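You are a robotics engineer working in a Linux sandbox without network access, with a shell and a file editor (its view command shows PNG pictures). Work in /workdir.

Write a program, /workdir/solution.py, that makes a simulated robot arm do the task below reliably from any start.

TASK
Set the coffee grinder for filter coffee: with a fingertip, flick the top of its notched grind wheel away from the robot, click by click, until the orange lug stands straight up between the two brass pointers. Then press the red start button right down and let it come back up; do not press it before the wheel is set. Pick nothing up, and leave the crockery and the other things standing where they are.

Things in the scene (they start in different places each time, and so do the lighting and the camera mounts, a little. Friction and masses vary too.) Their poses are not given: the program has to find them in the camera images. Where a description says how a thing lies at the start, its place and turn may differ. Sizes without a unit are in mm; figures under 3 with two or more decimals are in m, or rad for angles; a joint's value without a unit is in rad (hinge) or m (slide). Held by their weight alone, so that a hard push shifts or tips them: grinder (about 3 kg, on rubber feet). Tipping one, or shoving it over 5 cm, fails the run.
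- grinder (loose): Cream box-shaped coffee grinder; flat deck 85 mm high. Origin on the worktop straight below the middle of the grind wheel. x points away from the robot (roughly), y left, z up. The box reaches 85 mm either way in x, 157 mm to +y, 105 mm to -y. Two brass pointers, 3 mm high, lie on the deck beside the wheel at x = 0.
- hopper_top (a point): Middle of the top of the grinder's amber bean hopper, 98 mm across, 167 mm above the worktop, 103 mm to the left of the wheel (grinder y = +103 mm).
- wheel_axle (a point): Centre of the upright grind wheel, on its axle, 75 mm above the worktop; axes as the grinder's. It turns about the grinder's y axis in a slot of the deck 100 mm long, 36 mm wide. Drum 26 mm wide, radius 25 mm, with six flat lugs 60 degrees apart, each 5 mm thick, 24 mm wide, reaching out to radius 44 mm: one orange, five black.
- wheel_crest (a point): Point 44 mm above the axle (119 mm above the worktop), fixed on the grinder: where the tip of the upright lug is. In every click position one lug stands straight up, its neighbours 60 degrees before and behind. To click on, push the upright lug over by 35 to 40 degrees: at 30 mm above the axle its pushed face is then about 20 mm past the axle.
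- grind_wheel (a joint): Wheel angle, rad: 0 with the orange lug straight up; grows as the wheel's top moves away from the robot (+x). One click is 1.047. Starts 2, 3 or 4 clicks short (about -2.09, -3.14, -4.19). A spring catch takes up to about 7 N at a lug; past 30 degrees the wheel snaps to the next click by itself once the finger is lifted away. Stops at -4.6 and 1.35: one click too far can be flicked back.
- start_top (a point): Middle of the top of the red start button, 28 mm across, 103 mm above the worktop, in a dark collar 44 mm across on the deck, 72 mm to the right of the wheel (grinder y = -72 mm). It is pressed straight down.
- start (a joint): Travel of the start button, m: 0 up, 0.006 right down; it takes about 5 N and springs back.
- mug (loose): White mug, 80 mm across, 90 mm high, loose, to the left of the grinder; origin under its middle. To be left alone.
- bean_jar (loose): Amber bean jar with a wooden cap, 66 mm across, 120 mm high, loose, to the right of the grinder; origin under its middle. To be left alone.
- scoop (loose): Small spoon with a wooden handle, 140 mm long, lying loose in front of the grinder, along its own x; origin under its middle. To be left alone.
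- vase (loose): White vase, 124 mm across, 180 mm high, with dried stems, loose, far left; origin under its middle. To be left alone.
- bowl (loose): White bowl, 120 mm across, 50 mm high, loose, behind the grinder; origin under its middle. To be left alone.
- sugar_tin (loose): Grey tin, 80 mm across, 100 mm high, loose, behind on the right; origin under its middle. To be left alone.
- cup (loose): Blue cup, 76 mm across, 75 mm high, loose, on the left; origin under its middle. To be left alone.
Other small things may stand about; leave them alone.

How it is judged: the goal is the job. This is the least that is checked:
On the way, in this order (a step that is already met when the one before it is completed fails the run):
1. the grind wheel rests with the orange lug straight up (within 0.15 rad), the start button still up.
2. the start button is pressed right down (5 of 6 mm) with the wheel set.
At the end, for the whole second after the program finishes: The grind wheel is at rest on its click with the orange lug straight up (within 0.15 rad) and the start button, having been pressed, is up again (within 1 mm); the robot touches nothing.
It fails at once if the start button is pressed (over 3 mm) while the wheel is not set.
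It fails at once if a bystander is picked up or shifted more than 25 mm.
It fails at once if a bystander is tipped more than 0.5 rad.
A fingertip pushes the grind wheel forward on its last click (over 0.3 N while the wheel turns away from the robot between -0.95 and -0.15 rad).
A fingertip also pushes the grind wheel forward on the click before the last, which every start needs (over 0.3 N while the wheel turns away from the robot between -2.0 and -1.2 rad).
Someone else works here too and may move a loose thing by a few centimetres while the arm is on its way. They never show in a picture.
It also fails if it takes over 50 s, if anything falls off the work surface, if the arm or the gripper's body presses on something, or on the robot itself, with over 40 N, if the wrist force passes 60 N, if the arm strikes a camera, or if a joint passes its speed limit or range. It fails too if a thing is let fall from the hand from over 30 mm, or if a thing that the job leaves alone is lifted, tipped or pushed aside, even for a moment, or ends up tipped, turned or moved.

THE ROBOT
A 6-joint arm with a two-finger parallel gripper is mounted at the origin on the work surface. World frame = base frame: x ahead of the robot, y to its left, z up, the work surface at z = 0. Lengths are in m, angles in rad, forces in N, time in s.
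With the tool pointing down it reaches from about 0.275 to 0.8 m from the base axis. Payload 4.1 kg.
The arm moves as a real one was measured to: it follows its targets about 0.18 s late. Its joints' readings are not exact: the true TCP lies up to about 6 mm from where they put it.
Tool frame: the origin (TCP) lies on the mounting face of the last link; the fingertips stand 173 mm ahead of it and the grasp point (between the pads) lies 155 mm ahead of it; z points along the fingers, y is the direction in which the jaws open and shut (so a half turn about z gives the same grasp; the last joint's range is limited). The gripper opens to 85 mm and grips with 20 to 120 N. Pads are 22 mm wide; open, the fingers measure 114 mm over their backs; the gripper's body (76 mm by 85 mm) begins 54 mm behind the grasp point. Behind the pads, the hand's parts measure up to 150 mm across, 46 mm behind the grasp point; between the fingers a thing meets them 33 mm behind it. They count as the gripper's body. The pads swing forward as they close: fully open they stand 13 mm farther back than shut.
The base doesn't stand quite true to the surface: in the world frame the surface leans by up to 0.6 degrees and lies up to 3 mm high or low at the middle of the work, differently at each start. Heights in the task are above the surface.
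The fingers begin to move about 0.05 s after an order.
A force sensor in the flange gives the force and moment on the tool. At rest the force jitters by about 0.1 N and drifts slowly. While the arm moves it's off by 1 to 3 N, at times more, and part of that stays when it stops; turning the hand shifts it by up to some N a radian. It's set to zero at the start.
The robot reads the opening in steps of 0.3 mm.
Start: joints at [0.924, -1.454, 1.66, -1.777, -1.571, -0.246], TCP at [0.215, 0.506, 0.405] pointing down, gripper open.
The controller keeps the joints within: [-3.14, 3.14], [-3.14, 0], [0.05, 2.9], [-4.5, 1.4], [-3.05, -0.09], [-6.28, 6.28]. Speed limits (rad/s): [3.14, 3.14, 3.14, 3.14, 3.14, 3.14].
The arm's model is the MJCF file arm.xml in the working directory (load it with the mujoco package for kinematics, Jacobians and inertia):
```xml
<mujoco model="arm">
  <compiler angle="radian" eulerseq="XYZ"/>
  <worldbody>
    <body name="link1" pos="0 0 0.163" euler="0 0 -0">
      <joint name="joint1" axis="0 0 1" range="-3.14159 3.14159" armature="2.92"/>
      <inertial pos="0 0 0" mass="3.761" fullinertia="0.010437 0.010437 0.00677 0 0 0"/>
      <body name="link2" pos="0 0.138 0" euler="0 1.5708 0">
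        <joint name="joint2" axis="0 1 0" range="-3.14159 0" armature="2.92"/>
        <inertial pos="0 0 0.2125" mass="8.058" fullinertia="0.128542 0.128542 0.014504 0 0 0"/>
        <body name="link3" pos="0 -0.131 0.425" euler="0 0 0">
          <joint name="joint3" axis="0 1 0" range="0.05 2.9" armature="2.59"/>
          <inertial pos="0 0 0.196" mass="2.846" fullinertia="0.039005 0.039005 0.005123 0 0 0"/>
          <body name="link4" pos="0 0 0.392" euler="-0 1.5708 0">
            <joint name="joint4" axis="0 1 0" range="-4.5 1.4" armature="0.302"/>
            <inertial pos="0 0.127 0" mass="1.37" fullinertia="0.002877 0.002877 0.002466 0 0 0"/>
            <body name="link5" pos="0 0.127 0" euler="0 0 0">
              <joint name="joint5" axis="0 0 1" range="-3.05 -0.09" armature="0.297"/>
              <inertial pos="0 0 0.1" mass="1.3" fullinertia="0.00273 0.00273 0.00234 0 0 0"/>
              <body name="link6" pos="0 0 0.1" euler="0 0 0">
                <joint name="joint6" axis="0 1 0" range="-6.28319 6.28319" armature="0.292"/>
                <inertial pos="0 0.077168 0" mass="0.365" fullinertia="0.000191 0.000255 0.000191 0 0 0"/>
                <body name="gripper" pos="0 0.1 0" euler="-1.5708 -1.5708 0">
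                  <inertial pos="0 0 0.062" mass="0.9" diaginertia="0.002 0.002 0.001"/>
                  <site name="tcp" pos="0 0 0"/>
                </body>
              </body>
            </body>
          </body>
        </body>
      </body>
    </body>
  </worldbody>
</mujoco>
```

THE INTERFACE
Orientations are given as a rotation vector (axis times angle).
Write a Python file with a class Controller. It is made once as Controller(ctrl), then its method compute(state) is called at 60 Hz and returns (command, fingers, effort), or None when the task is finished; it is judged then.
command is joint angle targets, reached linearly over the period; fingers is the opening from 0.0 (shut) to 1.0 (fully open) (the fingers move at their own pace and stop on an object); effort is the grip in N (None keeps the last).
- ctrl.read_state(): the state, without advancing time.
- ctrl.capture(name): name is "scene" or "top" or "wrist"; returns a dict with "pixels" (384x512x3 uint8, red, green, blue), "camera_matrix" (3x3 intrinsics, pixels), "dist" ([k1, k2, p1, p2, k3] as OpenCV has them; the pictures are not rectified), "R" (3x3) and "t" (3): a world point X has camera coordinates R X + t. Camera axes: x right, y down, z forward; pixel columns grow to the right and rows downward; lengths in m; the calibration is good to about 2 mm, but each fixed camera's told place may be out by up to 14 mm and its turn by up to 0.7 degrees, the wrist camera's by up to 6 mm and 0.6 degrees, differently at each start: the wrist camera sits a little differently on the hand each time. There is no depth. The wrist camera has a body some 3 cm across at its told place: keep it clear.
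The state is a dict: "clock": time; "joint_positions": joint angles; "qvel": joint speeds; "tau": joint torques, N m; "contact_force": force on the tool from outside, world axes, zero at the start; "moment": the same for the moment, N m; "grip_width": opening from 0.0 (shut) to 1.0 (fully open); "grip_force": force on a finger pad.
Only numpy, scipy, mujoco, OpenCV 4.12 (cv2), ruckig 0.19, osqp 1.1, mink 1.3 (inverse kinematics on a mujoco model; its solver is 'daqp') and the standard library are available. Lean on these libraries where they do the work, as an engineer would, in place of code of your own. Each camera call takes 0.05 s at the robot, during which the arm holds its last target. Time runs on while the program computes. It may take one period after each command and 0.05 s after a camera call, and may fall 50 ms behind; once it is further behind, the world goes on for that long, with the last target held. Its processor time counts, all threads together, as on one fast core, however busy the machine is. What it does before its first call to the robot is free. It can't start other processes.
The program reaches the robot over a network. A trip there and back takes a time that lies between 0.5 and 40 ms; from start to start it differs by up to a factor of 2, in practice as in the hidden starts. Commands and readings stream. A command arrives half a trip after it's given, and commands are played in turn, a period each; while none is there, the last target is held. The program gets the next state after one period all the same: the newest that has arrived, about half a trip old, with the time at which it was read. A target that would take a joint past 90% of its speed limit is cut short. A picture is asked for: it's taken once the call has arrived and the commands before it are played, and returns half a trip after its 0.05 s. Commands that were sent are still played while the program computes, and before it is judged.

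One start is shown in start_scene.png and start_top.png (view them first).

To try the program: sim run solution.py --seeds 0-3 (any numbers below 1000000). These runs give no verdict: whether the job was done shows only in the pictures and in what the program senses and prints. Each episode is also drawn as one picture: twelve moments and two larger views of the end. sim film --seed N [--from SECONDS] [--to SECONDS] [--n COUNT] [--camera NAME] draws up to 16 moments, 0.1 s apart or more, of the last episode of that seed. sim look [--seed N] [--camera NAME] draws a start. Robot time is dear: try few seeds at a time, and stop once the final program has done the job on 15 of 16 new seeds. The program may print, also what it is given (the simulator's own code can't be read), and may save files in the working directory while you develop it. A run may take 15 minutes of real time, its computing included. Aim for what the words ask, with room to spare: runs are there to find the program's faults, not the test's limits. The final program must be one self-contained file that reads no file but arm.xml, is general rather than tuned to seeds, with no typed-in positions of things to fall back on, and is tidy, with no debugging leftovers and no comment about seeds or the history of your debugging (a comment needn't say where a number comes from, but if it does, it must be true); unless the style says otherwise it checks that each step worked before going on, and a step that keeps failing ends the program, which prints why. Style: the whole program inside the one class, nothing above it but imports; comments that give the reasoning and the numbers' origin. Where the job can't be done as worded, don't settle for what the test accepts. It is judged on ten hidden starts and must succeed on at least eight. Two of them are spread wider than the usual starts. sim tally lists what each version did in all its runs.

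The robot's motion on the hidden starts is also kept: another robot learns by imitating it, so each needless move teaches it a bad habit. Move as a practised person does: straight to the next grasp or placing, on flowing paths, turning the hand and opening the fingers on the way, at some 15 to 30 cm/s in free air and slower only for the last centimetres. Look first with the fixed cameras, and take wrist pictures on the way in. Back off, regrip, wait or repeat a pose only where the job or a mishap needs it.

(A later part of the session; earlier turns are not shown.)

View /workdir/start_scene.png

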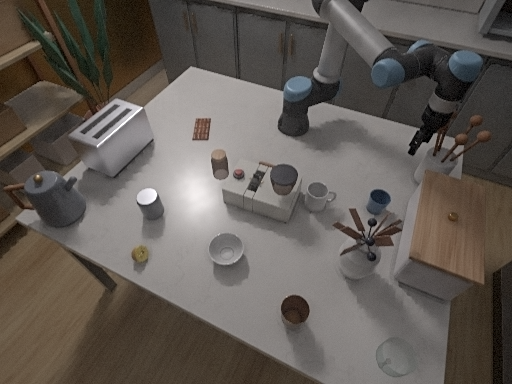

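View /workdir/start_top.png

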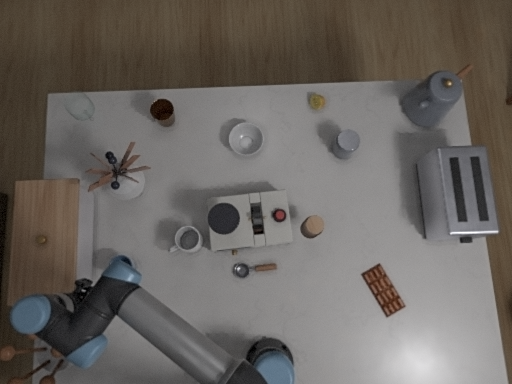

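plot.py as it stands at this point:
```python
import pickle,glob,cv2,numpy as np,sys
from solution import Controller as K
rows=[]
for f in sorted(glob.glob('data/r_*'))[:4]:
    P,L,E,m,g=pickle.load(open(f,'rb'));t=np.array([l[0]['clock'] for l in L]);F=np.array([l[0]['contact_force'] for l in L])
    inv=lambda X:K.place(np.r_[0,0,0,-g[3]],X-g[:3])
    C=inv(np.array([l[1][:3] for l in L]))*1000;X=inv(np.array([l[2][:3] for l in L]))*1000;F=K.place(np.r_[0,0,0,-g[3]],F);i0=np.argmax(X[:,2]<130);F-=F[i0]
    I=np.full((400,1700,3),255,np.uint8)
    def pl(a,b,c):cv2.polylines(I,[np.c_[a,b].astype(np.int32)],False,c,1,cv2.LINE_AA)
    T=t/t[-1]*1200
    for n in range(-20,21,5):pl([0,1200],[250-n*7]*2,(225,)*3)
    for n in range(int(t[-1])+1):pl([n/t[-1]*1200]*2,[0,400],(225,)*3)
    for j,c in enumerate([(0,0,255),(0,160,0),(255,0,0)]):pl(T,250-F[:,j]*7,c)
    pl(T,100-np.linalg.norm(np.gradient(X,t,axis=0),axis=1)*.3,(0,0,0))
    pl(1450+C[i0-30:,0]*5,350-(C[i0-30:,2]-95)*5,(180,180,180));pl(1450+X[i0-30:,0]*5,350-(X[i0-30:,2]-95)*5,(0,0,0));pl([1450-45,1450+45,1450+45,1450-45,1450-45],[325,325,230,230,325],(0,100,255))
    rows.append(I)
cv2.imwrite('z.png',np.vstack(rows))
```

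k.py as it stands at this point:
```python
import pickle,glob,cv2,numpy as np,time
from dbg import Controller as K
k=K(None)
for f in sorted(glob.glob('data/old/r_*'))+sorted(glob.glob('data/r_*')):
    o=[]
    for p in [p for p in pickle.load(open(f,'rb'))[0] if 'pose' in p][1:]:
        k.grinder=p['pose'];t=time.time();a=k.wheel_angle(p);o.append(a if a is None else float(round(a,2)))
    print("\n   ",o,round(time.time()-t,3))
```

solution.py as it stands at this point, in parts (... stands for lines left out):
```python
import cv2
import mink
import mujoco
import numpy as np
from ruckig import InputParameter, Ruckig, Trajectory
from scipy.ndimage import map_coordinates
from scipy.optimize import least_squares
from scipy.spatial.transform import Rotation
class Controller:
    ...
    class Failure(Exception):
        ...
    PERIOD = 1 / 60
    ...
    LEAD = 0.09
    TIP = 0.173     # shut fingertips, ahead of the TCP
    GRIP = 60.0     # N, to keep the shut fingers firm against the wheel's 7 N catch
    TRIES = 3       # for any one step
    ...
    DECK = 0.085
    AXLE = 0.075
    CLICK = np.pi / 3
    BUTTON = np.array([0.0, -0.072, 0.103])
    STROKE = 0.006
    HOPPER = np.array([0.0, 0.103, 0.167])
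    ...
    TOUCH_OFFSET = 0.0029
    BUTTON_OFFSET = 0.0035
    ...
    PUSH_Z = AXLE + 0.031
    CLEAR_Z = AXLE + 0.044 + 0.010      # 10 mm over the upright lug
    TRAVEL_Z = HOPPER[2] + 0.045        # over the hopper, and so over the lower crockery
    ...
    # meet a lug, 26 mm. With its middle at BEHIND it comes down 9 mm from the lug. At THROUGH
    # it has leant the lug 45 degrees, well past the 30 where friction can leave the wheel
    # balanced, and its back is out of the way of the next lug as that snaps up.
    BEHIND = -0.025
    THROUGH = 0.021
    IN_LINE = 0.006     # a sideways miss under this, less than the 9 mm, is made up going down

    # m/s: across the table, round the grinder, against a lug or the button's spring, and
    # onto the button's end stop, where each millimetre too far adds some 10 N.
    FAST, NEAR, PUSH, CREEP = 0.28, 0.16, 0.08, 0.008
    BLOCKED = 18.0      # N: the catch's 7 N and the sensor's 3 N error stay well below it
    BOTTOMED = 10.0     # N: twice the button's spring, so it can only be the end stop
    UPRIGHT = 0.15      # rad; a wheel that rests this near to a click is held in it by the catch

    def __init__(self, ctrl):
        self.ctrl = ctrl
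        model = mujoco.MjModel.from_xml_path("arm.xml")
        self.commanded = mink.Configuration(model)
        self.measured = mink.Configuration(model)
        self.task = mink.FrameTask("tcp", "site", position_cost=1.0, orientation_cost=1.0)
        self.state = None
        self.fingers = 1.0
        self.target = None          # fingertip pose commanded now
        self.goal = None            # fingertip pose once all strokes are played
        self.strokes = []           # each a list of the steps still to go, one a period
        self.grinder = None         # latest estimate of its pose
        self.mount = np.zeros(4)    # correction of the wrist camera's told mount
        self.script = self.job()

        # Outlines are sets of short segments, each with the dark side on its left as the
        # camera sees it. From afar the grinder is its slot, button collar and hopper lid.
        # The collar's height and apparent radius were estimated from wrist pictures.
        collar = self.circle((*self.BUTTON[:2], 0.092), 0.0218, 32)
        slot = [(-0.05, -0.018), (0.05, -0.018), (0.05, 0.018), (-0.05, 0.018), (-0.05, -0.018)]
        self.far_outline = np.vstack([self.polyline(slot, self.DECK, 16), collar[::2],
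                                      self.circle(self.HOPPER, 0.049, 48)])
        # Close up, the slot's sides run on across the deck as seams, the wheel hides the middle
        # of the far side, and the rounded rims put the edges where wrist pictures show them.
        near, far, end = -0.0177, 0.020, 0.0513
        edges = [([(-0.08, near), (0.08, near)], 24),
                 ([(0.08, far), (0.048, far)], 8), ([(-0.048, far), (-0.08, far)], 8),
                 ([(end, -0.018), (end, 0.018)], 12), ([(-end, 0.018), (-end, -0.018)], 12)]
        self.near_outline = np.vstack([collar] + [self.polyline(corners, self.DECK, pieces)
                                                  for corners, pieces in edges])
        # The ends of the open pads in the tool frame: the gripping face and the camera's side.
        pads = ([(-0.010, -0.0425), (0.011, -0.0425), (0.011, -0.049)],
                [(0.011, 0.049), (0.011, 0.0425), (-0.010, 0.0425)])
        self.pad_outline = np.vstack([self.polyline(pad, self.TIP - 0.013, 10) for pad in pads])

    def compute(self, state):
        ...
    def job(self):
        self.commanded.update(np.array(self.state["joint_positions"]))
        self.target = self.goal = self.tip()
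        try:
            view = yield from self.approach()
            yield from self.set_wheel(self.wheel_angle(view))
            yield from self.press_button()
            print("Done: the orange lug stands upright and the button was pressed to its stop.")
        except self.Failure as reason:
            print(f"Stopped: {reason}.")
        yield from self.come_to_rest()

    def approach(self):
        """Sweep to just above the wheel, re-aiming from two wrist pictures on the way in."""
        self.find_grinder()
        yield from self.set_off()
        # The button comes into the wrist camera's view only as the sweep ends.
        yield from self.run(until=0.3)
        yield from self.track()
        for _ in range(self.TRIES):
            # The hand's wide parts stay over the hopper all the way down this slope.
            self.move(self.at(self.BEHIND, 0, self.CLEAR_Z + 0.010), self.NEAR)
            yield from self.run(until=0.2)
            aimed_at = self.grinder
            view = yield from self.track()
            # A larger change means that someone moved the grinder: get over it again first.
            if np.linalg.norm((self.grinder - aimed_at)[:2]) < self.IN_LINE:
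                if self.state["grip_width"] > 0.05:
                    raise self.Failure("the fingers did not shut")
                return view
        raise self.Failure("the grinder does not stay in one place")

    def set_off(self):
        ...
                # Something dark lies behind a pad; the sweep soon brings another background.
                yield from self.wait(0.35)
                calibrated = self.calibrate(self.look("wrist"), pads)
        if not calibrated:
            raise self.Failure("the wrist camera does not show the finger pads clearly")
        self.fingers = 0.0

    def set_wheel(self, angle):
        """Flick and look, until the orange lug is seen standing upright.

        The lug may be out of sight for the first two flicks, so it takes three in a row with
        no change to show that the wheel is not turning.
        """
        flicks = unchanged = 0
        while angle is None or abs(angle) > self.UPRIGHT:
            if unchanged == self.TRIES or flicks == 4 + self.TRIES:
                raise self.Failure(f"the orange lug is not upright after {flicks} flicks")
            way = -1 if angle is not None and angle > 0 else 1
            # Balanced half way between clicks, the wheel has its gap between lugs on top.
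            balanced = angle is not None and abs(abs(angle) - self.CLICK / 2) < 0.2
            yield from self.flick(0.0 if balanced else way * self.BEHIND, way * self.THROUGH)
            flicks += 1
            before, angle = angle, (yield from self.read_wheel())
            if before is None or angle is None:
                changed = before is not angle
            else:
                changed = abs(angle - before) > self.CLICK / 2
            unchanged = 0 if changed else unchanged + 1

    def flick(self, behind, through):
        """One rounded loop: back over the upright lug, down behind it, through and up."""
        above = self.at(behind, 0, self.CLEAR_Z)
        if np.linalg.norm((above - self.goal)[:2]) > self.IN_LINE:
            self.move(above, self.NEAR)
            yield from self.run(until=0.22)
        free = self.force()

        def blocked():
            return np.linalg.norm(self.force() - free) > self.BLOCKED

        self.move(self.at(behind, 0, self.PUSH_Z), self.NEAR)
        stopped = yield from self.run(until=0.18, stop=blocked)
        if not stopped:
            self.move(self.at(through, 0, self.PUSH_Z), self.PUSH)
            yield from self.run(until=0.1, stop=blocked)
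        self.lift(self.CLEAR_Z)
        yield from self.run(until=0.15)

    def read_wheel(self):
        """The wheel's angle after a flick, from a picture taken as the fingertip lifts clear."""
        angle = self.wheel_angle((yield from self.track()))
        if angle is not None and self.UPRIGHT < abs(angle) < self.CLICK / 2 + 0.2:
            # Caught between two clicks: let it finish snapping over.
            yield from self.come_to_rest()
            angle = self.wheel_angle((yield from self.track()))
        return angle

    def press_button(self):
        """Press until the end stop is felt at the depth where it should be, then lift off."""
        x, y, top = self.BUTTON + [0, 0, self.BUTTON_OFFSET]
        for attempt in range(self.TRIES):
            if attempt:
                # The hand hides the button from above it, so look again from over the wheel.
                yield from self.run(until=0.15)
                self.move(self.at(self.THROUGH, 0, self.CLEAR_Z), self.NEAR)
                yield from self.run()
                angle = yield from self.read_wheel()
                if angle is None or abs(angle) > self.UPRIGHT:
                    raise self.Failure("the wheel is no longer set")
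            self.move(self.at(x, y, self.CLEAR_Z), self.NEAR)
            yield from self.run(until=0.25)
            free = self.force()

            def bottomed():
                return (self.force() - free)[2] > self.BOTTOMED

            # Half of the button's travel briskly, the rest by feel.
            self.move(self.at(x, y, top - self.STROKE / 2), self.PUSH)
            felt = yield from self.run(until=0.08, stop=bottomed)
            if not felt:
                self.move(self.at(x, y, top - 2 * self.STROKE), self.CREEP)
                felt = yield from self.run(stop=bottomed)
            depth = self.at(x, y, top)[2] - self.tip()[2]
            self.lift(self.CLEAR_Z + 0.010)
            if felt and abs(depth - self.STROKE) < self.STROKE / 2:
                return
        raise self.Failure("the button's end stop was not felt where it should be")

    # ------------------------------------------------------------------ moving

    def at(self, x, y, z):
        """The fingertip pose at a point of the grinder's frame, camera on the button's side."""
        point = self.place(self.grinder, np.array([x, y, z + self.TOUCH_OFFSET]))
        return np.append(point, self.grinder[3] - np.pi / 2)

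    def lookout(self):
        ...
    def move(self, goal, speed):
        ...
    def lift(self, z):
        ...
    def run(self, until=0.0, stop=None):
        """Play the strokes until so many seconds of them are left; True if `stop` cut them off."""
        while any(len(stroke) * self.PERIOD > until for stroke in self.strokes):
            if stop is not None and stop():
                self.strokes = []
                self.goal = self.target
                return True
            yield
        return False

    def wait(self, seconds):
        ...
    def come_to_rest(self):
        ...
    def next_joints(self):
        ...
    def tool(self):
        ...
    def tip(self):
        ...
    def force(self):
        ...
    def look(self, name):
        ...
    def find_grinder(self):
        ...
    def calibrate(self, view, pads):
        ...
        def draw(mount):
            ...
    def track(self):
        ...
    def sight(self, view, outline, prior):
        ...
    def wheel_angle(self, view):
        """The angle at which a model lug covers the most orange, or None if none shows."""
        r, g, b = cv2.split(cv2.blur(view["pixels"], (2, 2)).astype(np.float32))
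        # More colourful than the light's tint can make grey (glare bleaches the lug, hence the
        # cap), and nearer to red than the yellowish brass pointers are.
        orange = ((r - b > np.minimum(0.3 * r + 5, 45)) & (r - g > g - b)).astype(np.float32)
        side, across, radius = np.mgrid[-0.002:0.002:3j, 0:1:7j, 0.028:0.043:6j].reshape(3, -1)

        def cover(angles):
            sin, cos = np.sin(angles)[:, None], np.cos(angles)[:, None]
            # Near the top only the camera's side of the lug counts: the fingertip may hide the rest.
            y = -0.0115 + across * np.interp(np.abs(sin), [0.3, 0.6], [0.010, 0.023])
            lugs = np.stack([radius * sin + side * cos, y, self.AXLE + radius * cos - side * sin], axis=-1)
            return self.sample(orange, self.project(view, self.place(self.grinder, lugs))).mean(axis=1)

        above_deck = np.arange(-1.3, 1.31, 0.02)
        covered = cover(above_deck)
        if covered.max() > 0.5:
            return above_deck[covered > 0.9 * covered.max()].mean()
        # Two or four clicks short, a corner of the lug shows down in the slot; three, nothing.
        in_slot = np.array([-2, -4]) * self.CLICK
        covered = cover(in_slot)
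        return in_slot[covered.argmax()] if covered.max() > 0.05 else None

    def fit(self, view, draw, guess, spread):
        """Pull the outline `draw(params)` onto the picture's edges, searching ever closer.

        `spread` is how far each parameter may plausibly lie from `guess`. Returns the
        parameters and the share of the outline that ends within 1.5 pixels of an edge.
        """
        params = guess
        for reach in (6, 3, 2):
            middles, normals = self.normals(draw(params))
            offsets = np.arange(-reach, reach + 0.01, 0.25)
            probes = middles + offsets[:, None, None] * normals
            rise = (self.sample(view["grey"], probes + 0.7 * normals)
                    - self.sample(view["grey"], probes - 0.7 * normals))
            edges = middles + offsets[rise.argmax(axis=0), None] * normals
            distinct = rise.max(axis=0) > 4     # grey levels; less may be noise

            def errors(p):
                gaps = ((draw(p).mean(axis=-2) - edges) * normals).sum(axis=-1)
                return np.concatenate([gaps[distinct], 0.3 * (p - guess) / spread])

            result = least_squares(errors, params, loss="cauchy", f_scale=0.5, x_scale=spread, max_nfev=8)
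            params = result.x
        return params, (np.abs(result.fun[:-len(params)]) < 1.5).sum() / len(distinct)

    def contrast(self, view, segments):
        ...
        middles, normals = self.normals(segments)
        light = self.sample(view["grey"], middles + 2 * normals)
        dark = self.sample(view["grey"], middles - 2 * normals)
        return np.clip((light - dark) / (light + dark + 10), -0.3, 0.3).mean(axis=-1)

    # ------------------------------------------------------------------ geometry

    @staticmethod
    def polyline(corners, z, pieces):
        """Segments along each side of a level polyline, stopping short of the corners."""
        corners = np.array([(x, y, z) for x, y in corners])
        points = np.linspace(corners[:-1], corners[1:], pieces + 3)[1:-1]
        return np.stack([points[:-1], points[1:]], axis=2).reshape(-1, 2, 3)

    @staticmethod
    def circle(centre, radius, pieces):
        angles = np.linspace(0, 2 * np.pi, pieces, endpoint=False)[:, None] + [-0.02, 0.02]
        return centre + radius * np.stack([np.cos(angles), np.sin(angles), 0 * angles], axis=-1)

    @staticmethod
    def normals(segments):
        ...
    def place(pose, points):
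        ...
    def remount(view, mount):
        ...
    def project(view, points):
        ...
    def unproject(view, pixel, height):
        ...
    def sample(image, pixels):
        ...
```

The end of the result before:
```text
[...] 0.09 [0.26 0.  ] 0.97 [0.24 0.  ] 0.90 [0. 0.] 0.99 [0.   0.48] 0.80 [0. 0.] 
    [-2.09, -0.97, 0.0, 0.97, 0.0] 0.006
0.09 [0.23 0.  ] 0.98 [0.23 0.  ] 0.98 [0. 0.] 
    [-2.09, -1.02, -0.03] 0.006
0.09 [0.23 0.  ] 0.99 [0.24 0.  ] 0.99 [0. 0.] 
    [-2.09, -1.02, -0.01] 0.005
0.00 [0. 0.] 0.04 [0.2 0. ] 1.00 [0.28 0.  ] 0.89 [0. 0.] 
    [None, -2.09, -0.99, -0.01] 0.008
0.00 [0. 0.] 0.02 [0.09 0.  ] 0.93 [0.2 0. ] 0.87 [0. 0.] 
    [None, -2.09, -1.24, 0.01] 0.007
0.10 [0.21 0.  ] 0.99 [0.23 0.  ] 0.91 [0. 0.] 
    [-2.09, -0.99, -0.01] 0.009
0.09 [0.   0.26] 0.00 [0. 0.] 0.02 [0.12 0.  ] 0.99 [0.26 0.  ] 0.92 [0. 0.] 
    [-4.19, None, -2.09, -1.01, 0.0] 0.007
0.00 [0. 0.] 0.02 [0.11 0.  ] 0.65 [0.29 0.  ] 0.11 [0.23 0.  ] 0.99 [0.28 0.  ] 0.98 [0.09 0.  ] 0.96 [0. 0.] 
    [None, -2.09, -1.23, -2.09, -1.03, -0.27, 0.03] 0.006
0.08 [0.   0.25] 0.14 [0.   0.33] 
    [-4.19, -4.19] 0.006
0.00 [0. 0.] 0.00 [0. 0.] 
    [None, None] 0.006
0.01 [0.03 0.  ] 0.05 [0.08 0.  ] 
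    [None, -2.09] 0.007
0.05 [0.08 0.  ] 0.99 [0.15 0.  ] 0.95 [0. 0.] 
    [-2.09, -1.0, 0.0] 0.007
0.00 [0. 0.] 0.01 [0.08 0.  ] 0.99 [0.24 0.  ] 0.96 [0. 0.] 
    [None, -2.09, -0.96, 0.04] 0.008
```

```bash
cd /workdir; sed -i 's/UPRIGHT = 0.15 .*/UPRIGHT = 0.15      # rad, as the task allows; a lug in its click reads within about 0.04/' solution.py; mv data/r_* data/old; cat solution.py wrap.txt > dev.py; cat >> dev.py <<'E'
    nc=0;nf=0;npr=0
    def calibrate(s,v,p):
        s.nc+=1
        if s.nc==1: return False
        r=super().calibrate(v,p);s.o.append('mount%s'%(s.mount*1000).round(1));return r
    def set_off(s):
        s.grinder=s.grinder+np.array([0,.09,0,0]);return super().set_off()
    def flick(s,b,t):
        s.nf+=1;s.o.append('flick %.3f'%b)
        return super().flick(b,0.0 if s.nf==1 else t)
    def move(s,goal,speed):
        if speed==s.CREEP and not s.npr: s.npr=1;goal=s.goal.copy()
        super().move(goal,speed)
E
sim run dev.py --seeds 2
```

```text
seed 2: ran (15.73 s)
  peaks (forces smoothed over 0.04 s; joint_speed as a share of its limit): {'wrist_N': 17.86, 'joint_speed': 0.31}
  printed:
    Done: the orange lug stands upright and the button was pressed to its stop.
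    coarse(628 -18 -0 0) sh1.00 mount[1.  5.8 0.2 7.7] coarse(619 0 -0 -30) sh0.96 d(-12.4 -96.6 -2.0 3) sh0.99 d(0.2 -0.4 -1.1 -0) W=-2.09
     flick -0.025 sh0.90 d(-0.5 -0.0 0.9 -4) W=-2.09
     flick -0.025 sh0.92 d(-0.3 -0.2 0.2 -1) W=-1.0
     flick -0.025 sh0.85 d(0.1 0.0 -0.1 -2) W=0.01
     depth 1.1 sh0.93 d(-0.0 0.2 -0.5 2) W=0.01
     depth 5.8
seed 2 drawn, picture: /workdir/pics/film_21_2.png
1 run
```

```bash
cd /workdir; awk 'length>110' solution.py; sim run solution.py --seeds 100-107 | grep -v printed
```

```text
seed 100: ran (11.68 s)
  peaks (forces smoothed over 0.04 s; joint_speed as a share of its limit): {'wrist_N': 19.44, 'joint_speed': 0.35}
    Done: the orange lug stands upright and the button was pressed to its stop.
seed 101: ran (10.09 s)
  peaks (forces smoothed over 0.04 s; joint_speed as a share of its limit): {'wrist_N': 16.32, 'joint_speed': 0.23}
    Done: the orange lug stands upright and the button was pressed to its stop.
seed 102: ran (14.15 s)
  peaks (forces smoothed over 0.04 s; joint_speed as a share of its limit): {'wrist_N': 46.23, 'joint_speed': 0.33}
    Done: the orange lug stands upright and the button was pressed to its stop.
seed 103: ran (11.98 s)
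  peaks (forces smoothed over 0.04 s; joint_speed as a share of its limit): {'wrist_N': 17.07, 'joint_speed': 0.26}
    Done: the orange lug stands upright and the button was pressed to its stop.
seed 104: stopped at 3.84 s: the force at the wrist passed 60 N (3.84 s)
  peaks (forces smoothed over 0.04 s; joint_speed as a share of its limit): {'wrist_N': 65.25, 'joint_speed': 0.34}
seed 105: ran (12.07 s)
  peaks (forces smoothed over 0.04 s; joint_speed as a share of its limit): {'wrist_N': 17.52, 'joint_speed': 0.31}
    Done: the orange lug stands upright and the button was pressed to its stop.
seed 106: ran (12.04 s)
  peaks (forces smoothed over 0.04 s; joint_speed as a share of its limit): {'wrist_N': 17.27, 'joint_speed': 0.27}
    Done: the orange lug stands upright and the button was pressed to its stop.
seed 107: ran (13.58 s)
  peaks (forces smoothed over 0.04 s; joint_speed as a share of its limit): {'wrist_N': 15.14, 'joint_speed': 0.25}
    Done: the orange lug stands upright and the button was pressed to its stop.
seed 100 drawn, picture: /workdir/pics/film_29_100.png
seed 101 drawn, picture: /workdir/pics/film_29_101.png
seed 102 drawn, picture: /workdir/pics/film_29_102.png
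seed 103 drawn, picture: /workdir/pics/film_29_103.png
seed 104 drawn, picture: /workdir/pics/film_29_104.png
seed 105 drawn, picture: /workdir/pics/film_29_105.png
seed 106 drawn, picture: /workdir/pics/film_29_106.png
seed 107 drawn, picture: /workdir/pics/film_29_107.png
8 run
```

```bash
cd /workdir; sim film --seed 104 --from 2.2 --to 3.9 --n 16 --camera wrist; mv data/r_* data/old; cat solution.py wrap.txt > dev.py; cat >> dev.py <<'E'
    def force(s):
        f=super().force()
        if s.tip()[2]<.125 and not hasattr(s,'sv') and s.state['clock']>3.3:
            s.sv=1;print(' '.join(s.o));pickle.dump((s.P,s.L,s.E,s.mount,s.grinder),open('data/e_%d.pkl'%(time.time()*1000),'wb'))
        return f
E
sim run dev.py --seeds 102,104 || true
```

```text
picture: /workdir/pics/part_0_104.png
seed 102: ran (14.15 s)
  peaks (forces smoothed over 0.04 s; joint_speed as a share of its limit): {'wrist_N': 46.23, 'joint_speed': 0.33}
  printed:
    coarse(533 72 -0 -300) sh1.00 sh0.64 d(-9.1 -13.8 -6.6 -44) sh0.90 d(-1.4 -0.9 3.2 14) W=None
    
    Done: the orange lug stands upright and the button was pressed to its stop.
    coarse(533 72 -0 -300) sh1.00 sh0.64 d(-9.1 -13.8 -6.6 -44) sh0.90 d(-1.4 -0.9 3.2 14) W=None
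     sh0.74 d(11.8 -3.6 -0.1 14) W=-4.19
     sh0.82 d(-0.3 -0.6 -0.5 -10) W=None
     sh0.82 d(-0.1 0.1 -0.2 3) W=-2.09
     sh0.83 d(0.0 0.0 -0.0 -3) W=-1.01
     sh0.80 d(-0.0 -0.0 -0.0 2) W=0.0
     depth 4.7
seed 104: stopped at 3.84 s: the force at the wrist passed 60 N (3.84 s)
  peaks (forces smoothed over 0.04 s; joint_speed as a share of its limit): {'wrist_N': 65.25, 'joint_speed': 0.34}
  printed:
    coarse(467 28 -0 -480) sh1.00 sh0.76 d(15.6 -11.7 -4.0 1) sh0.86 d(-0.7 -0.1 1.8 6) W=None
seed 102 drawn, picture: /workdir/pics/film_31_102.png
seed 104 drawn, picture: /workdir/pics/film_31_104.png
2 run
```

```bash
cd /workdir; cat > k.py <<'E'
import pickle,glob,cv2,numpy as np
from solution import Controller as K
np.set_printoptions(precision=1,suppress=True,linewidth=200)
f=sorted(glob.glob('data/r_*'))[-1]
P,L,E,m,g=pickle.load(open(f,'rb'));g=P[4]['pose'];t=np.array([l[0]['clock'] for l in L]);F=np.array([l[0]['contact_force'] for l in L])
inv=lambda X:K.place(np.r_[0,0,0,-g[3]],X-g[:3]-[0,0,.0029])
C=inv(np.array([l[1][:3] for l in L]))*1000;X=inv(np.array([l[2][:3] for l in L]))*1000;F=K.place(np.r_[0,0,0,-g[3]],F);i0=np.argmax(X[:,2]<150);F-=F[i0]
print(m*1000,[p['clock'] for p in P])
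i1=np.linalg.norm(F,axis=1).argmax()
for i in list(range(i1-40,i1+16,2)):print(round(t[i],2),C[i],X[i],F[i],round(L[i][0]['grip_width'],3))
I=[p['pixels'][:,:,::-1] for p in P[3:7]]
cv2.imwrite('z.png',np.vstack([np.hstack(I[:2]),np.hstack(I[2:])]))
E
python k.py
```

View /workdir/z.png

View /workdir/pics/part_0_104.png

```text
[-0.9 -2.   2.6  0.9] [0.0, 0.0, 0.0, 2.45, 3.15, 3.9333, 5.4583, 7.1917, 8.925, 10.6583]
2.93 [-38.4   8.1 173.2] [-44.4  11.  190.5] [-1.7 -0.6  1.3] 0.0
2.97 [-36.5   7.3 168.3] [-42.6  10.2 185.6] [-0.5  0.1  1.5] 0.0
3.0 [-34.6   6.4 163.4] [-40.8   9.4 180.7] [-0.2  0.1  1.9] 0.0
3.03 [-32.7   5.6 158.5] [-38.9   8.6 175.8] [-1.   0.3  1.8] 0.0
3.07 [-30.8   4.7 153.6] [-37.1   7.8 170.9] [-1.4 -0.   1.8] 0.0
3.1 [-29.    3.9 148.9] [-35.2   6.9 166. ] [-1.4 -0.1  0.7] 0.0
3.13 [-27.4   3.2 144.7] [-33.3   6.1 161.1] [-0.4 -0.3  1.1] 0.0
3.23 [-26.    2.6 141.2] [-28.1   3.7 147.1] [0. 0. 0.] 0.0
3.27 [-25.    2.1 138.3] [-26.8   3.  143.5] [-0.3  0.5 -0.3] 0.0
3.3 [-24.4   1.8 135.7] [-25.8   2.5 140.6] [-0.5 -0.4  0.5] 0.0
3.33 [-24.2   1.5 133.1] [-25.    2.1 138.4] [-0.6 -0.4  0.5] 0.0
3.37 [-24.1   1.3 130.1] [-24.3   1.8 136.4] [-0.2  0.2  1. ] 0.0
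3.4 [-24.2   1.1 126.7] [-23.9   1.6 134.6] [-0.3  0.5  0.8] 0.0
3.43 [-24.4   0.9 122.9] [-23.6   1.4 132.6] [-0.4  0.6  1.2] 0.0
3.47 [-24.5   0.7 118.9] [-23.6   1.2 130.2] [-0.7  0.7  1.3] 0.0
3.5 [-24.7   0.5 115.1] [-23.7   1.1 127.4] [-1.   0.7  1.4] 0.0
3.53 [-24.8   0.3 111.7] [-23.8   1.  124.1] [-0.8 -0.   1.1] 0.0
3.57 [-24.8   0.2 109. ] [-24.    0.8 120.5] [-0.1  0.3  0.7] 0.0
3.6 [-24.6   0.1 107.3] [-24.3   0.6 116.8] [-0.3  0.4  0.6] 0.0
3.63 [-24.2   0.  106.7] [-24.5   0.4 113.5] [-15.3  -0.7  29.9] -0.0
3.67 [-24.2   0.  106.9] [-24.7   0.5 111.4] [-34.   -2.9  58.3] -0.0
3.7 [-24.2   0.  107.5] [-24.7   0.6 109.9] [-17.8  -0.2  25.4] -0.0
3.73 [-24.2   0.  108.8] [-24.5   0.4 108.4] [-0.1 -0.2  0.2] -0.0
3.77 [-24.2   0.  111. ] [-24.4   0.2 107.5] [-0.5  0.1  0.5] -0.0
3.8 [-24.2   0.  113.8] [-24.4   0.1 107.5] [-0.1  0.2 -0. ] -0.0
3.83 [-24.2   0.  117. ] [-24.4   0.  108.3] [-0.1 -0.1  0.1] 0.0
3.87 [-24.2   0.  120.3] [-24.4   0.  110. ] [-0.2  0.1 -0.6] 0.0
3.9 [-24.2   0.  123.4] [-24.4  -0.  112.4] [ 0.2 -0.1 -0.5] 0.0
```

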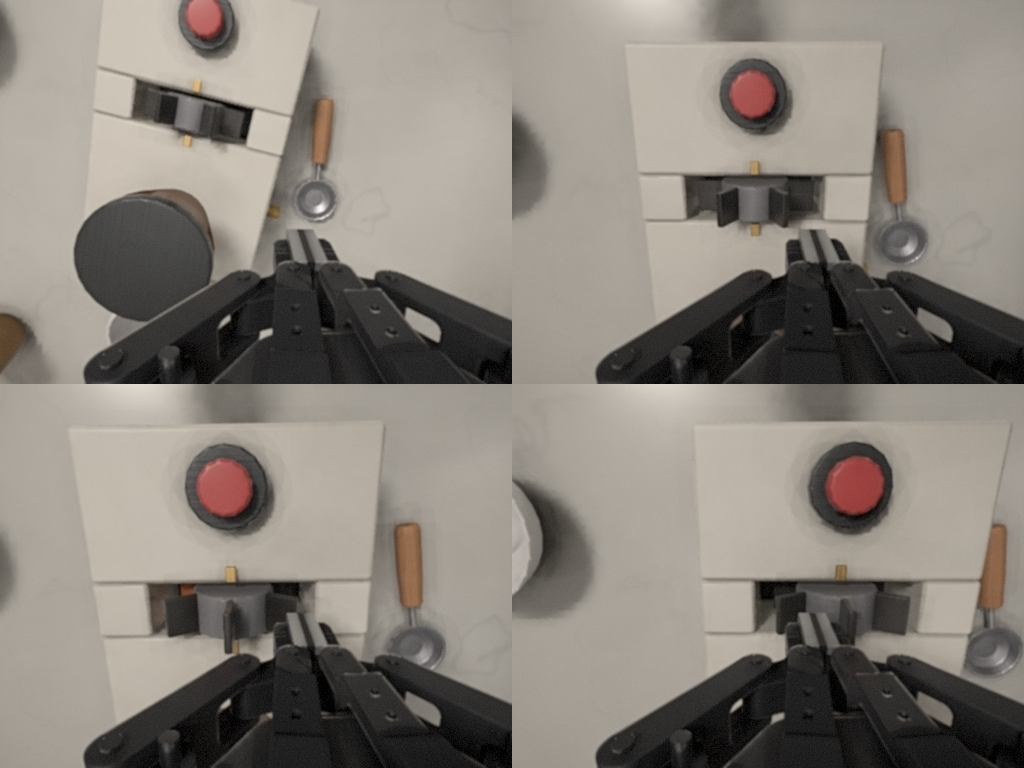

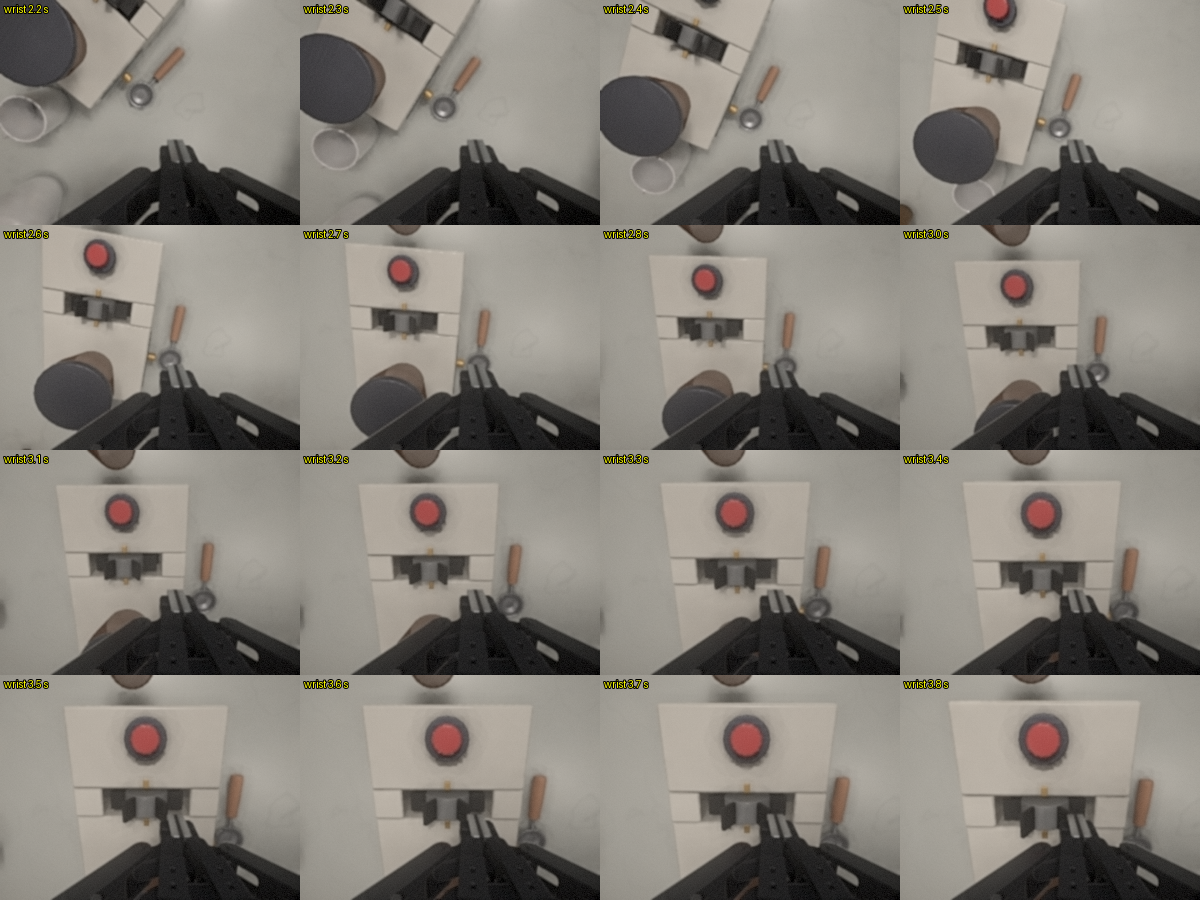

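```bash
cd /workdir; cat > ph.py <<'E'
import pickle,glob,cv2,numpy as np,time
from solution import Controller as K
np.set_printoptions(precision=2,suppress=True,linewidth=200)
k=K(None);seen=set();V=[]
for f in sorted(glob.glob('data/old/r_*'))+sorted(glob.glob('data/[re]_*')):
    for j,p in enumerate([p for p in pickle.load(open(f,'rb'))[0] if 'pose' in p]):
        key=p['pixels'].sum()
        if j==0 or key in seen: continue
        seen.add(key);p['grey']=cv2.GaussianBlur(cv2.cvtColor(p['pixels'],cv2.COLOR_RGB2GRAY).astype(np.float32),(0,0),.7);V.append((f[-10:-4],j,p))
def turn(pts,a):
    c,s=np.cos(a),np.sin(a);return np.stack([pts[...,0]*c+pts[...,2]*s,pts[...,1]+0*c,.075+pts[...,2]*c-pts[...,0]*s],-1)
def seg(a,b,n):
    q=np.linspace(a,b,n+1);return np.stack([q[:-1],q[1:]],1)
E=np.vstack([seg((0,-.012,.028),(0,-.012,.043),5),seg((0,.012,.028),(0,.012,.043),5)]+[seg((s,-.011,.044),(s,.011,.044),6) for s in(-.0025,.0025)])
ims=[]
for f,j,p in V:
    ph=np.radians(np.arange(-15,45,2));A=ph[:,None]+np.radians([-60,0,60])
    px=k.project(p,k.place(p['pose'],turn(E,A[...,None,None])));m,n=k.normals(px)
    a=k.sample(p['grey'],m+1.5*n);b=k.sample(p['grey'],m-1.5*n);sc=np.minimum(abs(a-b)/(a+b+10),.15).mean((1,2))
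    up=sc[abs(ph)<.11].max();bal=sc[abs(ph-.524)<.15].max()
    print(f,j,'%.3f %.3f ratio %.2f best %.0f'%(up,bal,bal/up,np.degrees(ph[sc.argmax()])),'<<<' if bal>up else '')
    c=k.project(p,k.place(p['pose'],np.array([0,0,.1]))).astype(int);J=cv2.resize(p['pixels'][c[1]-45:c[1]+45,c[0]-90:c[0]+90,::-1],None,fx=1.4,fy=1.4);cv2.putText(J,'%.2f'%(bal/up),(2,14),0,.5,(0,0,255),1);ims.append(J)
while len(ims)%8:ims.append(0*ims[0])
cv2.imwrite('z.png',np.vstack([np.hstack(ims[i:i+8]) for i in range(0,len(ims),8)]))
E
python ph.py | awk '{printf "%s/%s ",$6,$8}'
```

View /workdir/z.png

```text
0.54/-3 0.39/-1 0.44/3 0.45/3 0.74/-7 0.58/3 0.42/-1 0.49/-1 0.44/-1 0.74/-9 0.61/1 0.55/-3 0.54/-3 0.71/1 0.65/-3 0.65/-3 0.66/3 0.58/5 0.51/-1 0.59/5 0.59/-1 0.46/5 1.34/41 0.43/5 0.64/-1 0.57/3 0.48/3 0.58/-3 0.56/-1 0.59/-1 0.56/-5 0.60/-5 0.56/1 0.64/7 1.74/35 0.69/-1 0.47/-1 1.50/-11 0.63/7 0.49/-3 0.71/-5 0.55/1 0.59/1 0.71/1 0.72/-1 0.61/3 0.56/-1 0.64/1 0.59/1 0.57/7 0.47/5 0.58/5 0.74/1 1.07/17 0.51/-1 0.59/5 0.59/1 2.33/29 2.21/31 0.48/-1 0.43/-1 0.51/-1 0.59/-1 0.49/-1
```

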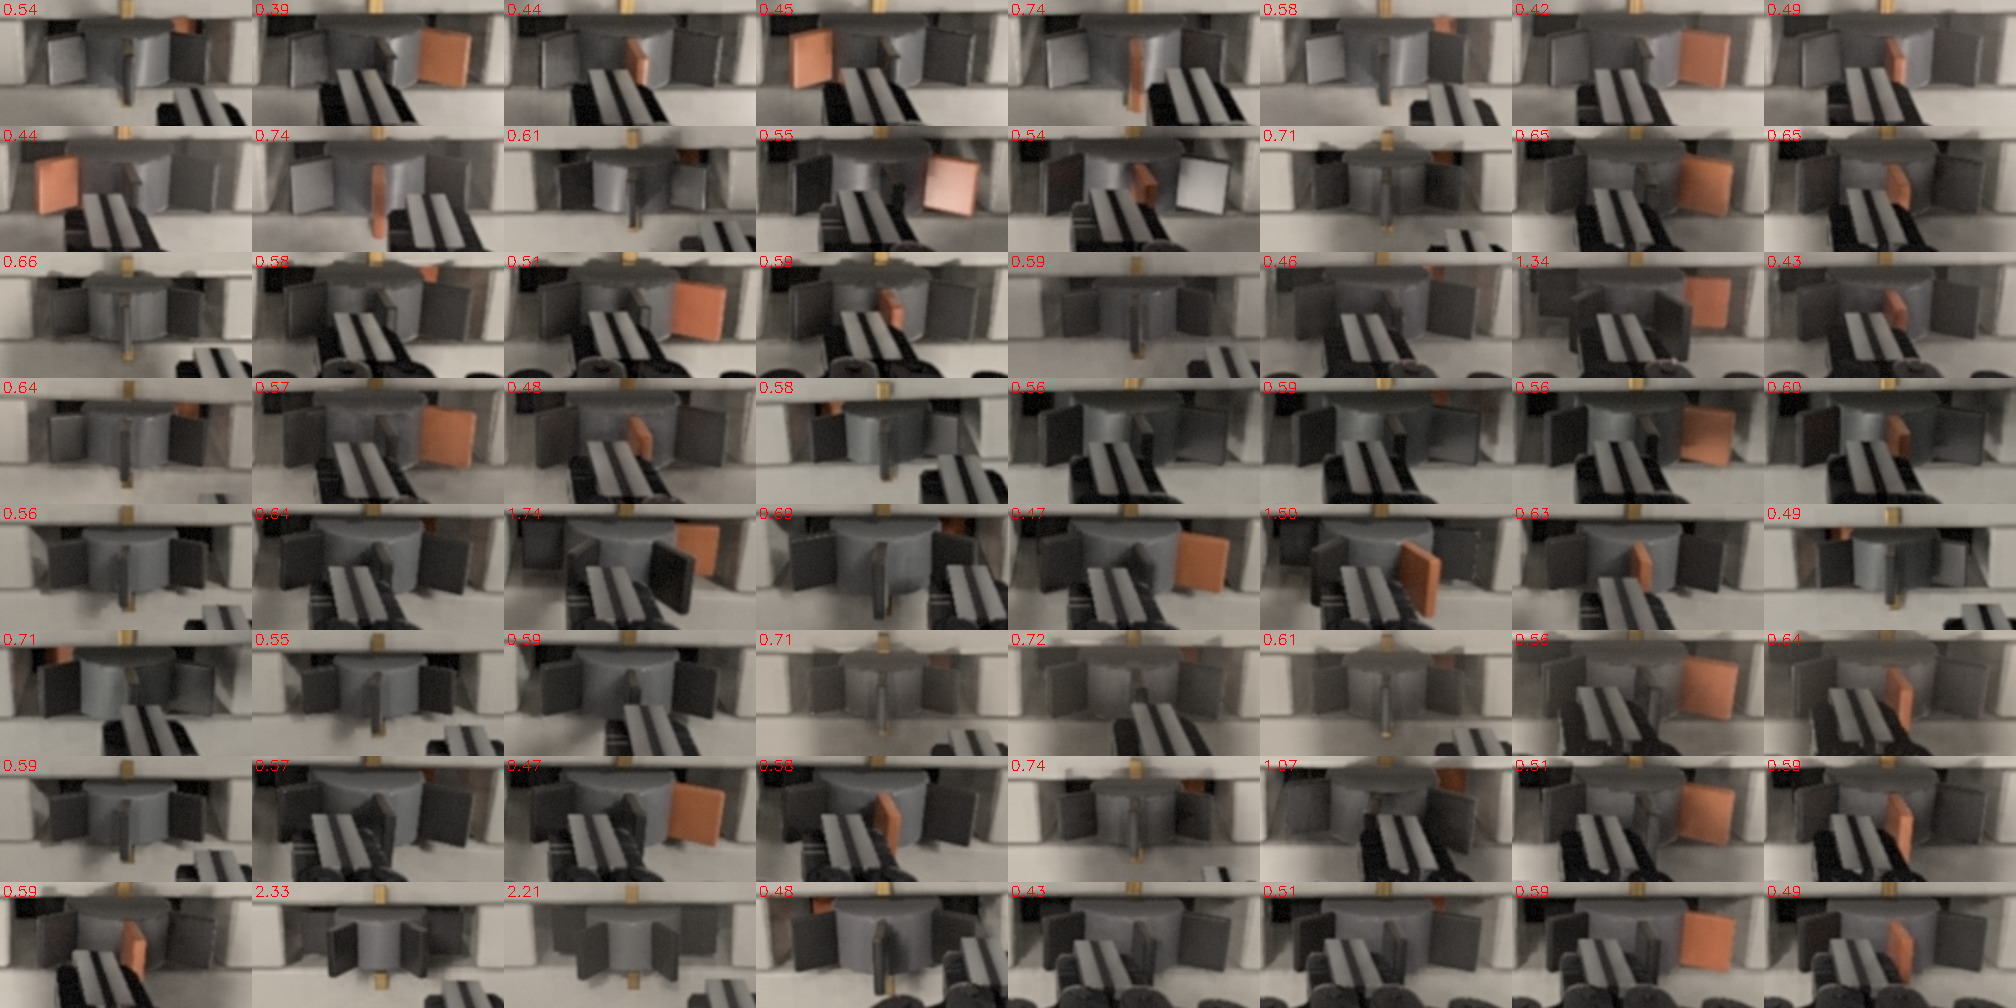

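```bash
cd /workdir; python - <<'E'
s=open('solution.py').read()
def rep(a,b):
    global s
    assert s.count(a)==1,a
    s=s.replace(a,b)
rep("yield from self.set_wheel(self.wheel_angle(view))","yield from self.set_wheel(view)")
rep("self.move(self.at(self.BEHIND, 0, self.CLEAR_Z + 0.010), self.NEAR)","self.move(self.at(self.BEHIND, 0, self.CLEAR_Z), self.NEAR)")
rep("def set_wheel(self, angle):","def set_wheel(self, view):")
rep('''        flicks = unchanged = 0
''','''        angle = self.wheel_angle(view)
        flicks = unchanged = 0
''')
rep('''            # Balanced half way between clicks, the wheel has its gap between lugs on top.
            balanced = angle is not None and abs(abs(angle) - self.CLICK / 2) < 0.2
            yield from self.flick(0.0 if balanced else way * self.BEHIND, way * self.THROUGH)
            flicks += 1
            before, angle = angle, (yield from self.read_wheel())
''','''            # Friction can hold the wheel half way between clicks, even at the start. A lug's
            # end is then where the tip usually comes down, and the gap is right over the axle.
            behind = 0.0 if self.between_clicks(view) else way * self.BEHIND
            yield from self.flick(behind, way * self.THROUGH)
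            flicks += 1
            view = yield from self.view_wheel()
            before, angle = angle, self.wheel_angle(view)
''')
a=s.index("        free = self.force()\n\n        def blocked");b=s.index("    def press_button")
s=s[:a]+'''        free = self.force()

        def blocked():
            change = self.force() - free
            return change[2] > self.LANDED or np.linalg.norm(change) > self.BLOCKED

        self.move(self.at(behind, 0, self.PUSH_Z), self.SINK)
        stopped = yield from self.run(until=0.18, stop=blocked)
        if not stopped:
            self.move(self.at(through, 0, self.PUSH_Z), self.PUSH)
            yield from self.run(until=0.1, stop=blocked)
        self.lift(self.CLEAR_Z)
        yield from self.run(until=0.15)

    def view_wheel(self):
        """A picture of the wheel after a flick, taken as the fingertip lifts clear."""
        view = yield from self.track()
        angle = self.wheel_angle(view)
        nearly_set = angle is not None and self.UPRIGHT < abs(angle) < self.CLICK / 2
        if nearly_set or self.between_clicks(view):
            # It may still be snapping over: let it finish.
            yield from self.come_to_rest()
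            view = yield from self.track()
        return view

'''+s[b:]
rep("angle = yield from self.read_wheel()","angle = self.wheel_angle((yield from self.view_wheel()))")
rep('''    # m/s: across the table, round the grinder, against a lug or the button's spring, and
    # onto the button's end stop, where each millimetre too far adds some 10 N.
    FAST, NEAR, PUSH, CREEP = 0.28, 0.16, 0.08, 0.008
    BLOCKED = 18.0      # N: the catch's 7 N and the sensor's 3 N error stay well below it
    BOTTOMED = 10.0     # N: twice the button's spring, so it can only be the end stop
''','''    # Speeds in m/s. Against anything rigid, each millimetre too far adds some 10 N.
    FAST = 0.28         # across the table
    NEAR = 0.16         # round the grinder
    PUSH = 0.08         # against a lug or the button's spring
    SINK = 0.055        # down among the lugs, slow enough to stop should the tip land on one
    CREEP = 0.008       # onto the button's end stop
    BLOCKED = 18.0      # N: the catch's 7 N and the sensor's 3 N error stay well below it
    LANDED = 10.0       # N upward: twice the button's spring, so only something rigid gives it
''')
rep("> self.BOTTOMED","> self.LANDED")
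rep('''                self.strokes = []
                self.goal = self.target
''','''                # The target is ahead of the arm and would press on: take it back to the tip.
                self.strokes = []
                self.target = self.goal = np.append(self.tip()[:3], self.target[3])
''')
rep('''        side, across, radius = np.mgrid[-0.002:0.002:3j, 0:1:7j, 0.028:0.043:6j].reshape(3, -1)

        def cover(angles):
            sin, cos = np.sin(angles)[:, None], np.cos(angles)[:, None]
            # Near the top only the camera's side of the lug counts: the fingertip may hide the rest.
            y = -0.0115 + across * np.interp(np.abs(sin), [0.3, 0.6], [0.010, 0.023])
            lugs = np.stack([radius * sin + side * cos, y, self.AXLE + radius * cos - side * sin], axis=-1)
            return self.sample(orange, self.project(view, self.place(self.grinder, lugs))).mean(axis=1)
''','''        side, across, radius = np.mgrid[-0.002:0.002:3j, 0:1:7j, 0.028:0.043:6j].reshape(3, -1)

        def cover(angles):
            # Near the top only the camera's side of the lug counts: the fingertip may hide the rest.
            width = np.interp(np.abs(angles), [0.3, 0.65], [0.010, 0.023])[:, None]
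            lugs = self.on_wheel(angles[:, None], side, across * width - 0.0115, radius)
            return self.sample(orange, self.project(view, lugs)).mean(axis=1)
''')
rep('''    def fit(self, view''','''    def between_clicks(self, view):
        """Whether the lugs' edges, of any colour, fit two lugs in a V better than one upright."""
        def edges(phases):
            angles = np.add.outer(phases, [-self.CLICK, 0, self.CLICK])[..., None, None]
            lugs = self.on_wheel(angles, *np.moveaxis(self.lug_outline, -1, 0))
            middles, normals = self.normals(self.project(view, lugs))
            one, other = (self.sample(view["grey"], middles + gap * normals) for gap in (1.5, -1.5))
            # A lug may be darker than what is behind it or, with glare, lighter.
            return np.minimum(np.abs(one - other) / (one + other + 10), 0.15).mean(axis=(1, 2)).max()

        # In wrist pictures the ratio is near 0.6 for a wheel in its click, 2 for a balanced one.
        play = np.linspace(-0.12, 0.12, 9)
        return edges(self.CLICK / 2 + play) > 1.15 * edges(play)

    def fit(self, view''')
rep('''    @staticmethod
    def polyline''','''    def on_wheel(self, angle, side, y, radius):
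        """World points of a lug turned to `angle`, given across its thickness, width and length."""
        sin, cos = np.sin(angle), np.cos(angle)
        points = np.broadcast_arrays(radius * sin + side * cos, y, self.AXLE + radius * cos - side * sin)
        return self.place(self.grinder, np.stack(points, axis=-1))

    @staticmethod
    def polyline''')
rep('''        # The ends of the open pads''','''        # A lug's two sides and the two rims of its end, as (thickness, width, radius).
        lines = ([np.linspace((0, y, 0.028), (0, y, 0.043), 6) for y in (-0.012, 0.012)]
                 + [np.linspace((x, -0.011, 0.044), (x, 0.011, 0.044), 7) for x in (-0.0025, 0.0025)])
        self.lug_outline = np.vstack([np.stack([line[:-1], line[1:]], axis=1) for line in lines])
        # The ends of the open pads''')
open('solution.py','w').write(s)
E
cat >> ph.py <<'E'
print()
for f,j,p in V:
    k.grinder=p['pose'];t=time.time();b=k.between_clicks(p);a=k.wheel_angle(p);print(('B' if b else '')+str(a if a is None else round(float(a),2)),end=' ')
print(time.time()-t)
E
python ph.py | tail -1
cat >> wrap.txt <<'E'
    def between_clicks(s,v):
        b=super().between_clicks(v)
        if b: s.o.append('BAL')
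        return b
E
sed -i 's/if z==s.CLEAR_Z+.01:/if z>s.CLEAR_Z+.005 and z<.15:/' wrap.txt
mv data/[re]_* data/old; cat solution.py wrap.txt > dev.py; sim run dev.py --seeds 102,104
cat solution.py wrap.txt > dev.py; echo "    def between_clicks(s,v): return False" >> dev.py;  sim run dev.py --seeds 104; python plot.py
```

View /workdir/z.png

```text
-2.09 -1.01 0.01 0.97 -0.01 -2.09 -0.97 0.0 0.97 0.0 -2.09 -1.02 -0.03 -2.09 -1.02 -0.01 None -2.09 -0.99 -0.01 None -2.09 B-1.24 0.01 -2.09 -0.99 -0.01 -4.19 None -2.09 -1.01 0.0 None -2.09 B-1.23 -2.09 -1.03 B-0.27 0.03 -4.19 -4.19 None None None -2.09 -2.09 -1.0 0.0 None -2.09 -0.96 0.04 -2.09 -2.09 -1.0 0.01 0.01 BNone BNone -4.19 None -2.09 -1.01 0.0 0.006571292877197266
seed 102: ran (13.76 s)
  peaks (forces smoothed over 0.04 s; joint_speed as a share of its limit): {'wrist_N': 17.88, 'joint_speed': 0.33}
  printed:
    Done: the orange lug stands upright and the button was pressed to its stop.
    coarse(533 72 -0 -300) sh1.00 sh0.64 d(-9.1 -13.8 -6.6 -44) sh0.80 d(-1.3 -0.8 3.3 15) W=None
     BAL sh0.82 d(-0.1 -0.8 -0.6 -11) W=None
     W=None
     sh0.82 d(-0.1 0.1 -0.2 2) W=-2.09
     W=-2.09
     sh0.83 d(0.1 -0.0 0.2 -3) W=-1.0
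     W=-1.0
     sh0.83 d(-0.1 0.1 -0.2 2) W=0.0
     W=0.0
     depth 4.8
seed 104: ran (13.92 s)
  peaks (forces smoothed over 0.04 s; joint_speed as a share of its limit): {'wrist_N': 18.98, 'joint_speed': 0.34}
  printed:
    Done: the orange lug stands upright and the button was pressed to its stop.
    coarse(467 28 -0 -480) sh1.00 sh0.76 d(15.6 -11.7 -4.0 1) sh0.81 d(-0.7 -0.1 2.0 7) W=None
     BAL sh0.79 d(-0.1 -1.0 -0.0 -18) W=None
     W=None
     sh0.78 d(-0.1 0.1 -0.1 1) W=None
     W=None
     sh0.79 d(0.0 -0.0 0.1 -1) W=-0.98
     W=-0.98
     sh0.80 d(0.0 0.1 -0.0 1) W=-0.01
     W=-0.01
     depth 5.2
seed 102 drawn, picture: /workdir/pics/film_33_102.png
seed 104 drawn, picture: /workdir/pics/film_33_104.png
2 run
seed 104: stopped at 3.92 s: the force at the wrist passed 60 N (3.92 s)
  peaks (forces smoothed over 0.04 s; joint_speed as a share of its limit): {'wrist_N': 60.26, 'joint_speed': 0.34}
seed 104 drawn, picture: /workdir/pics/film_34_104.png
1 run
```

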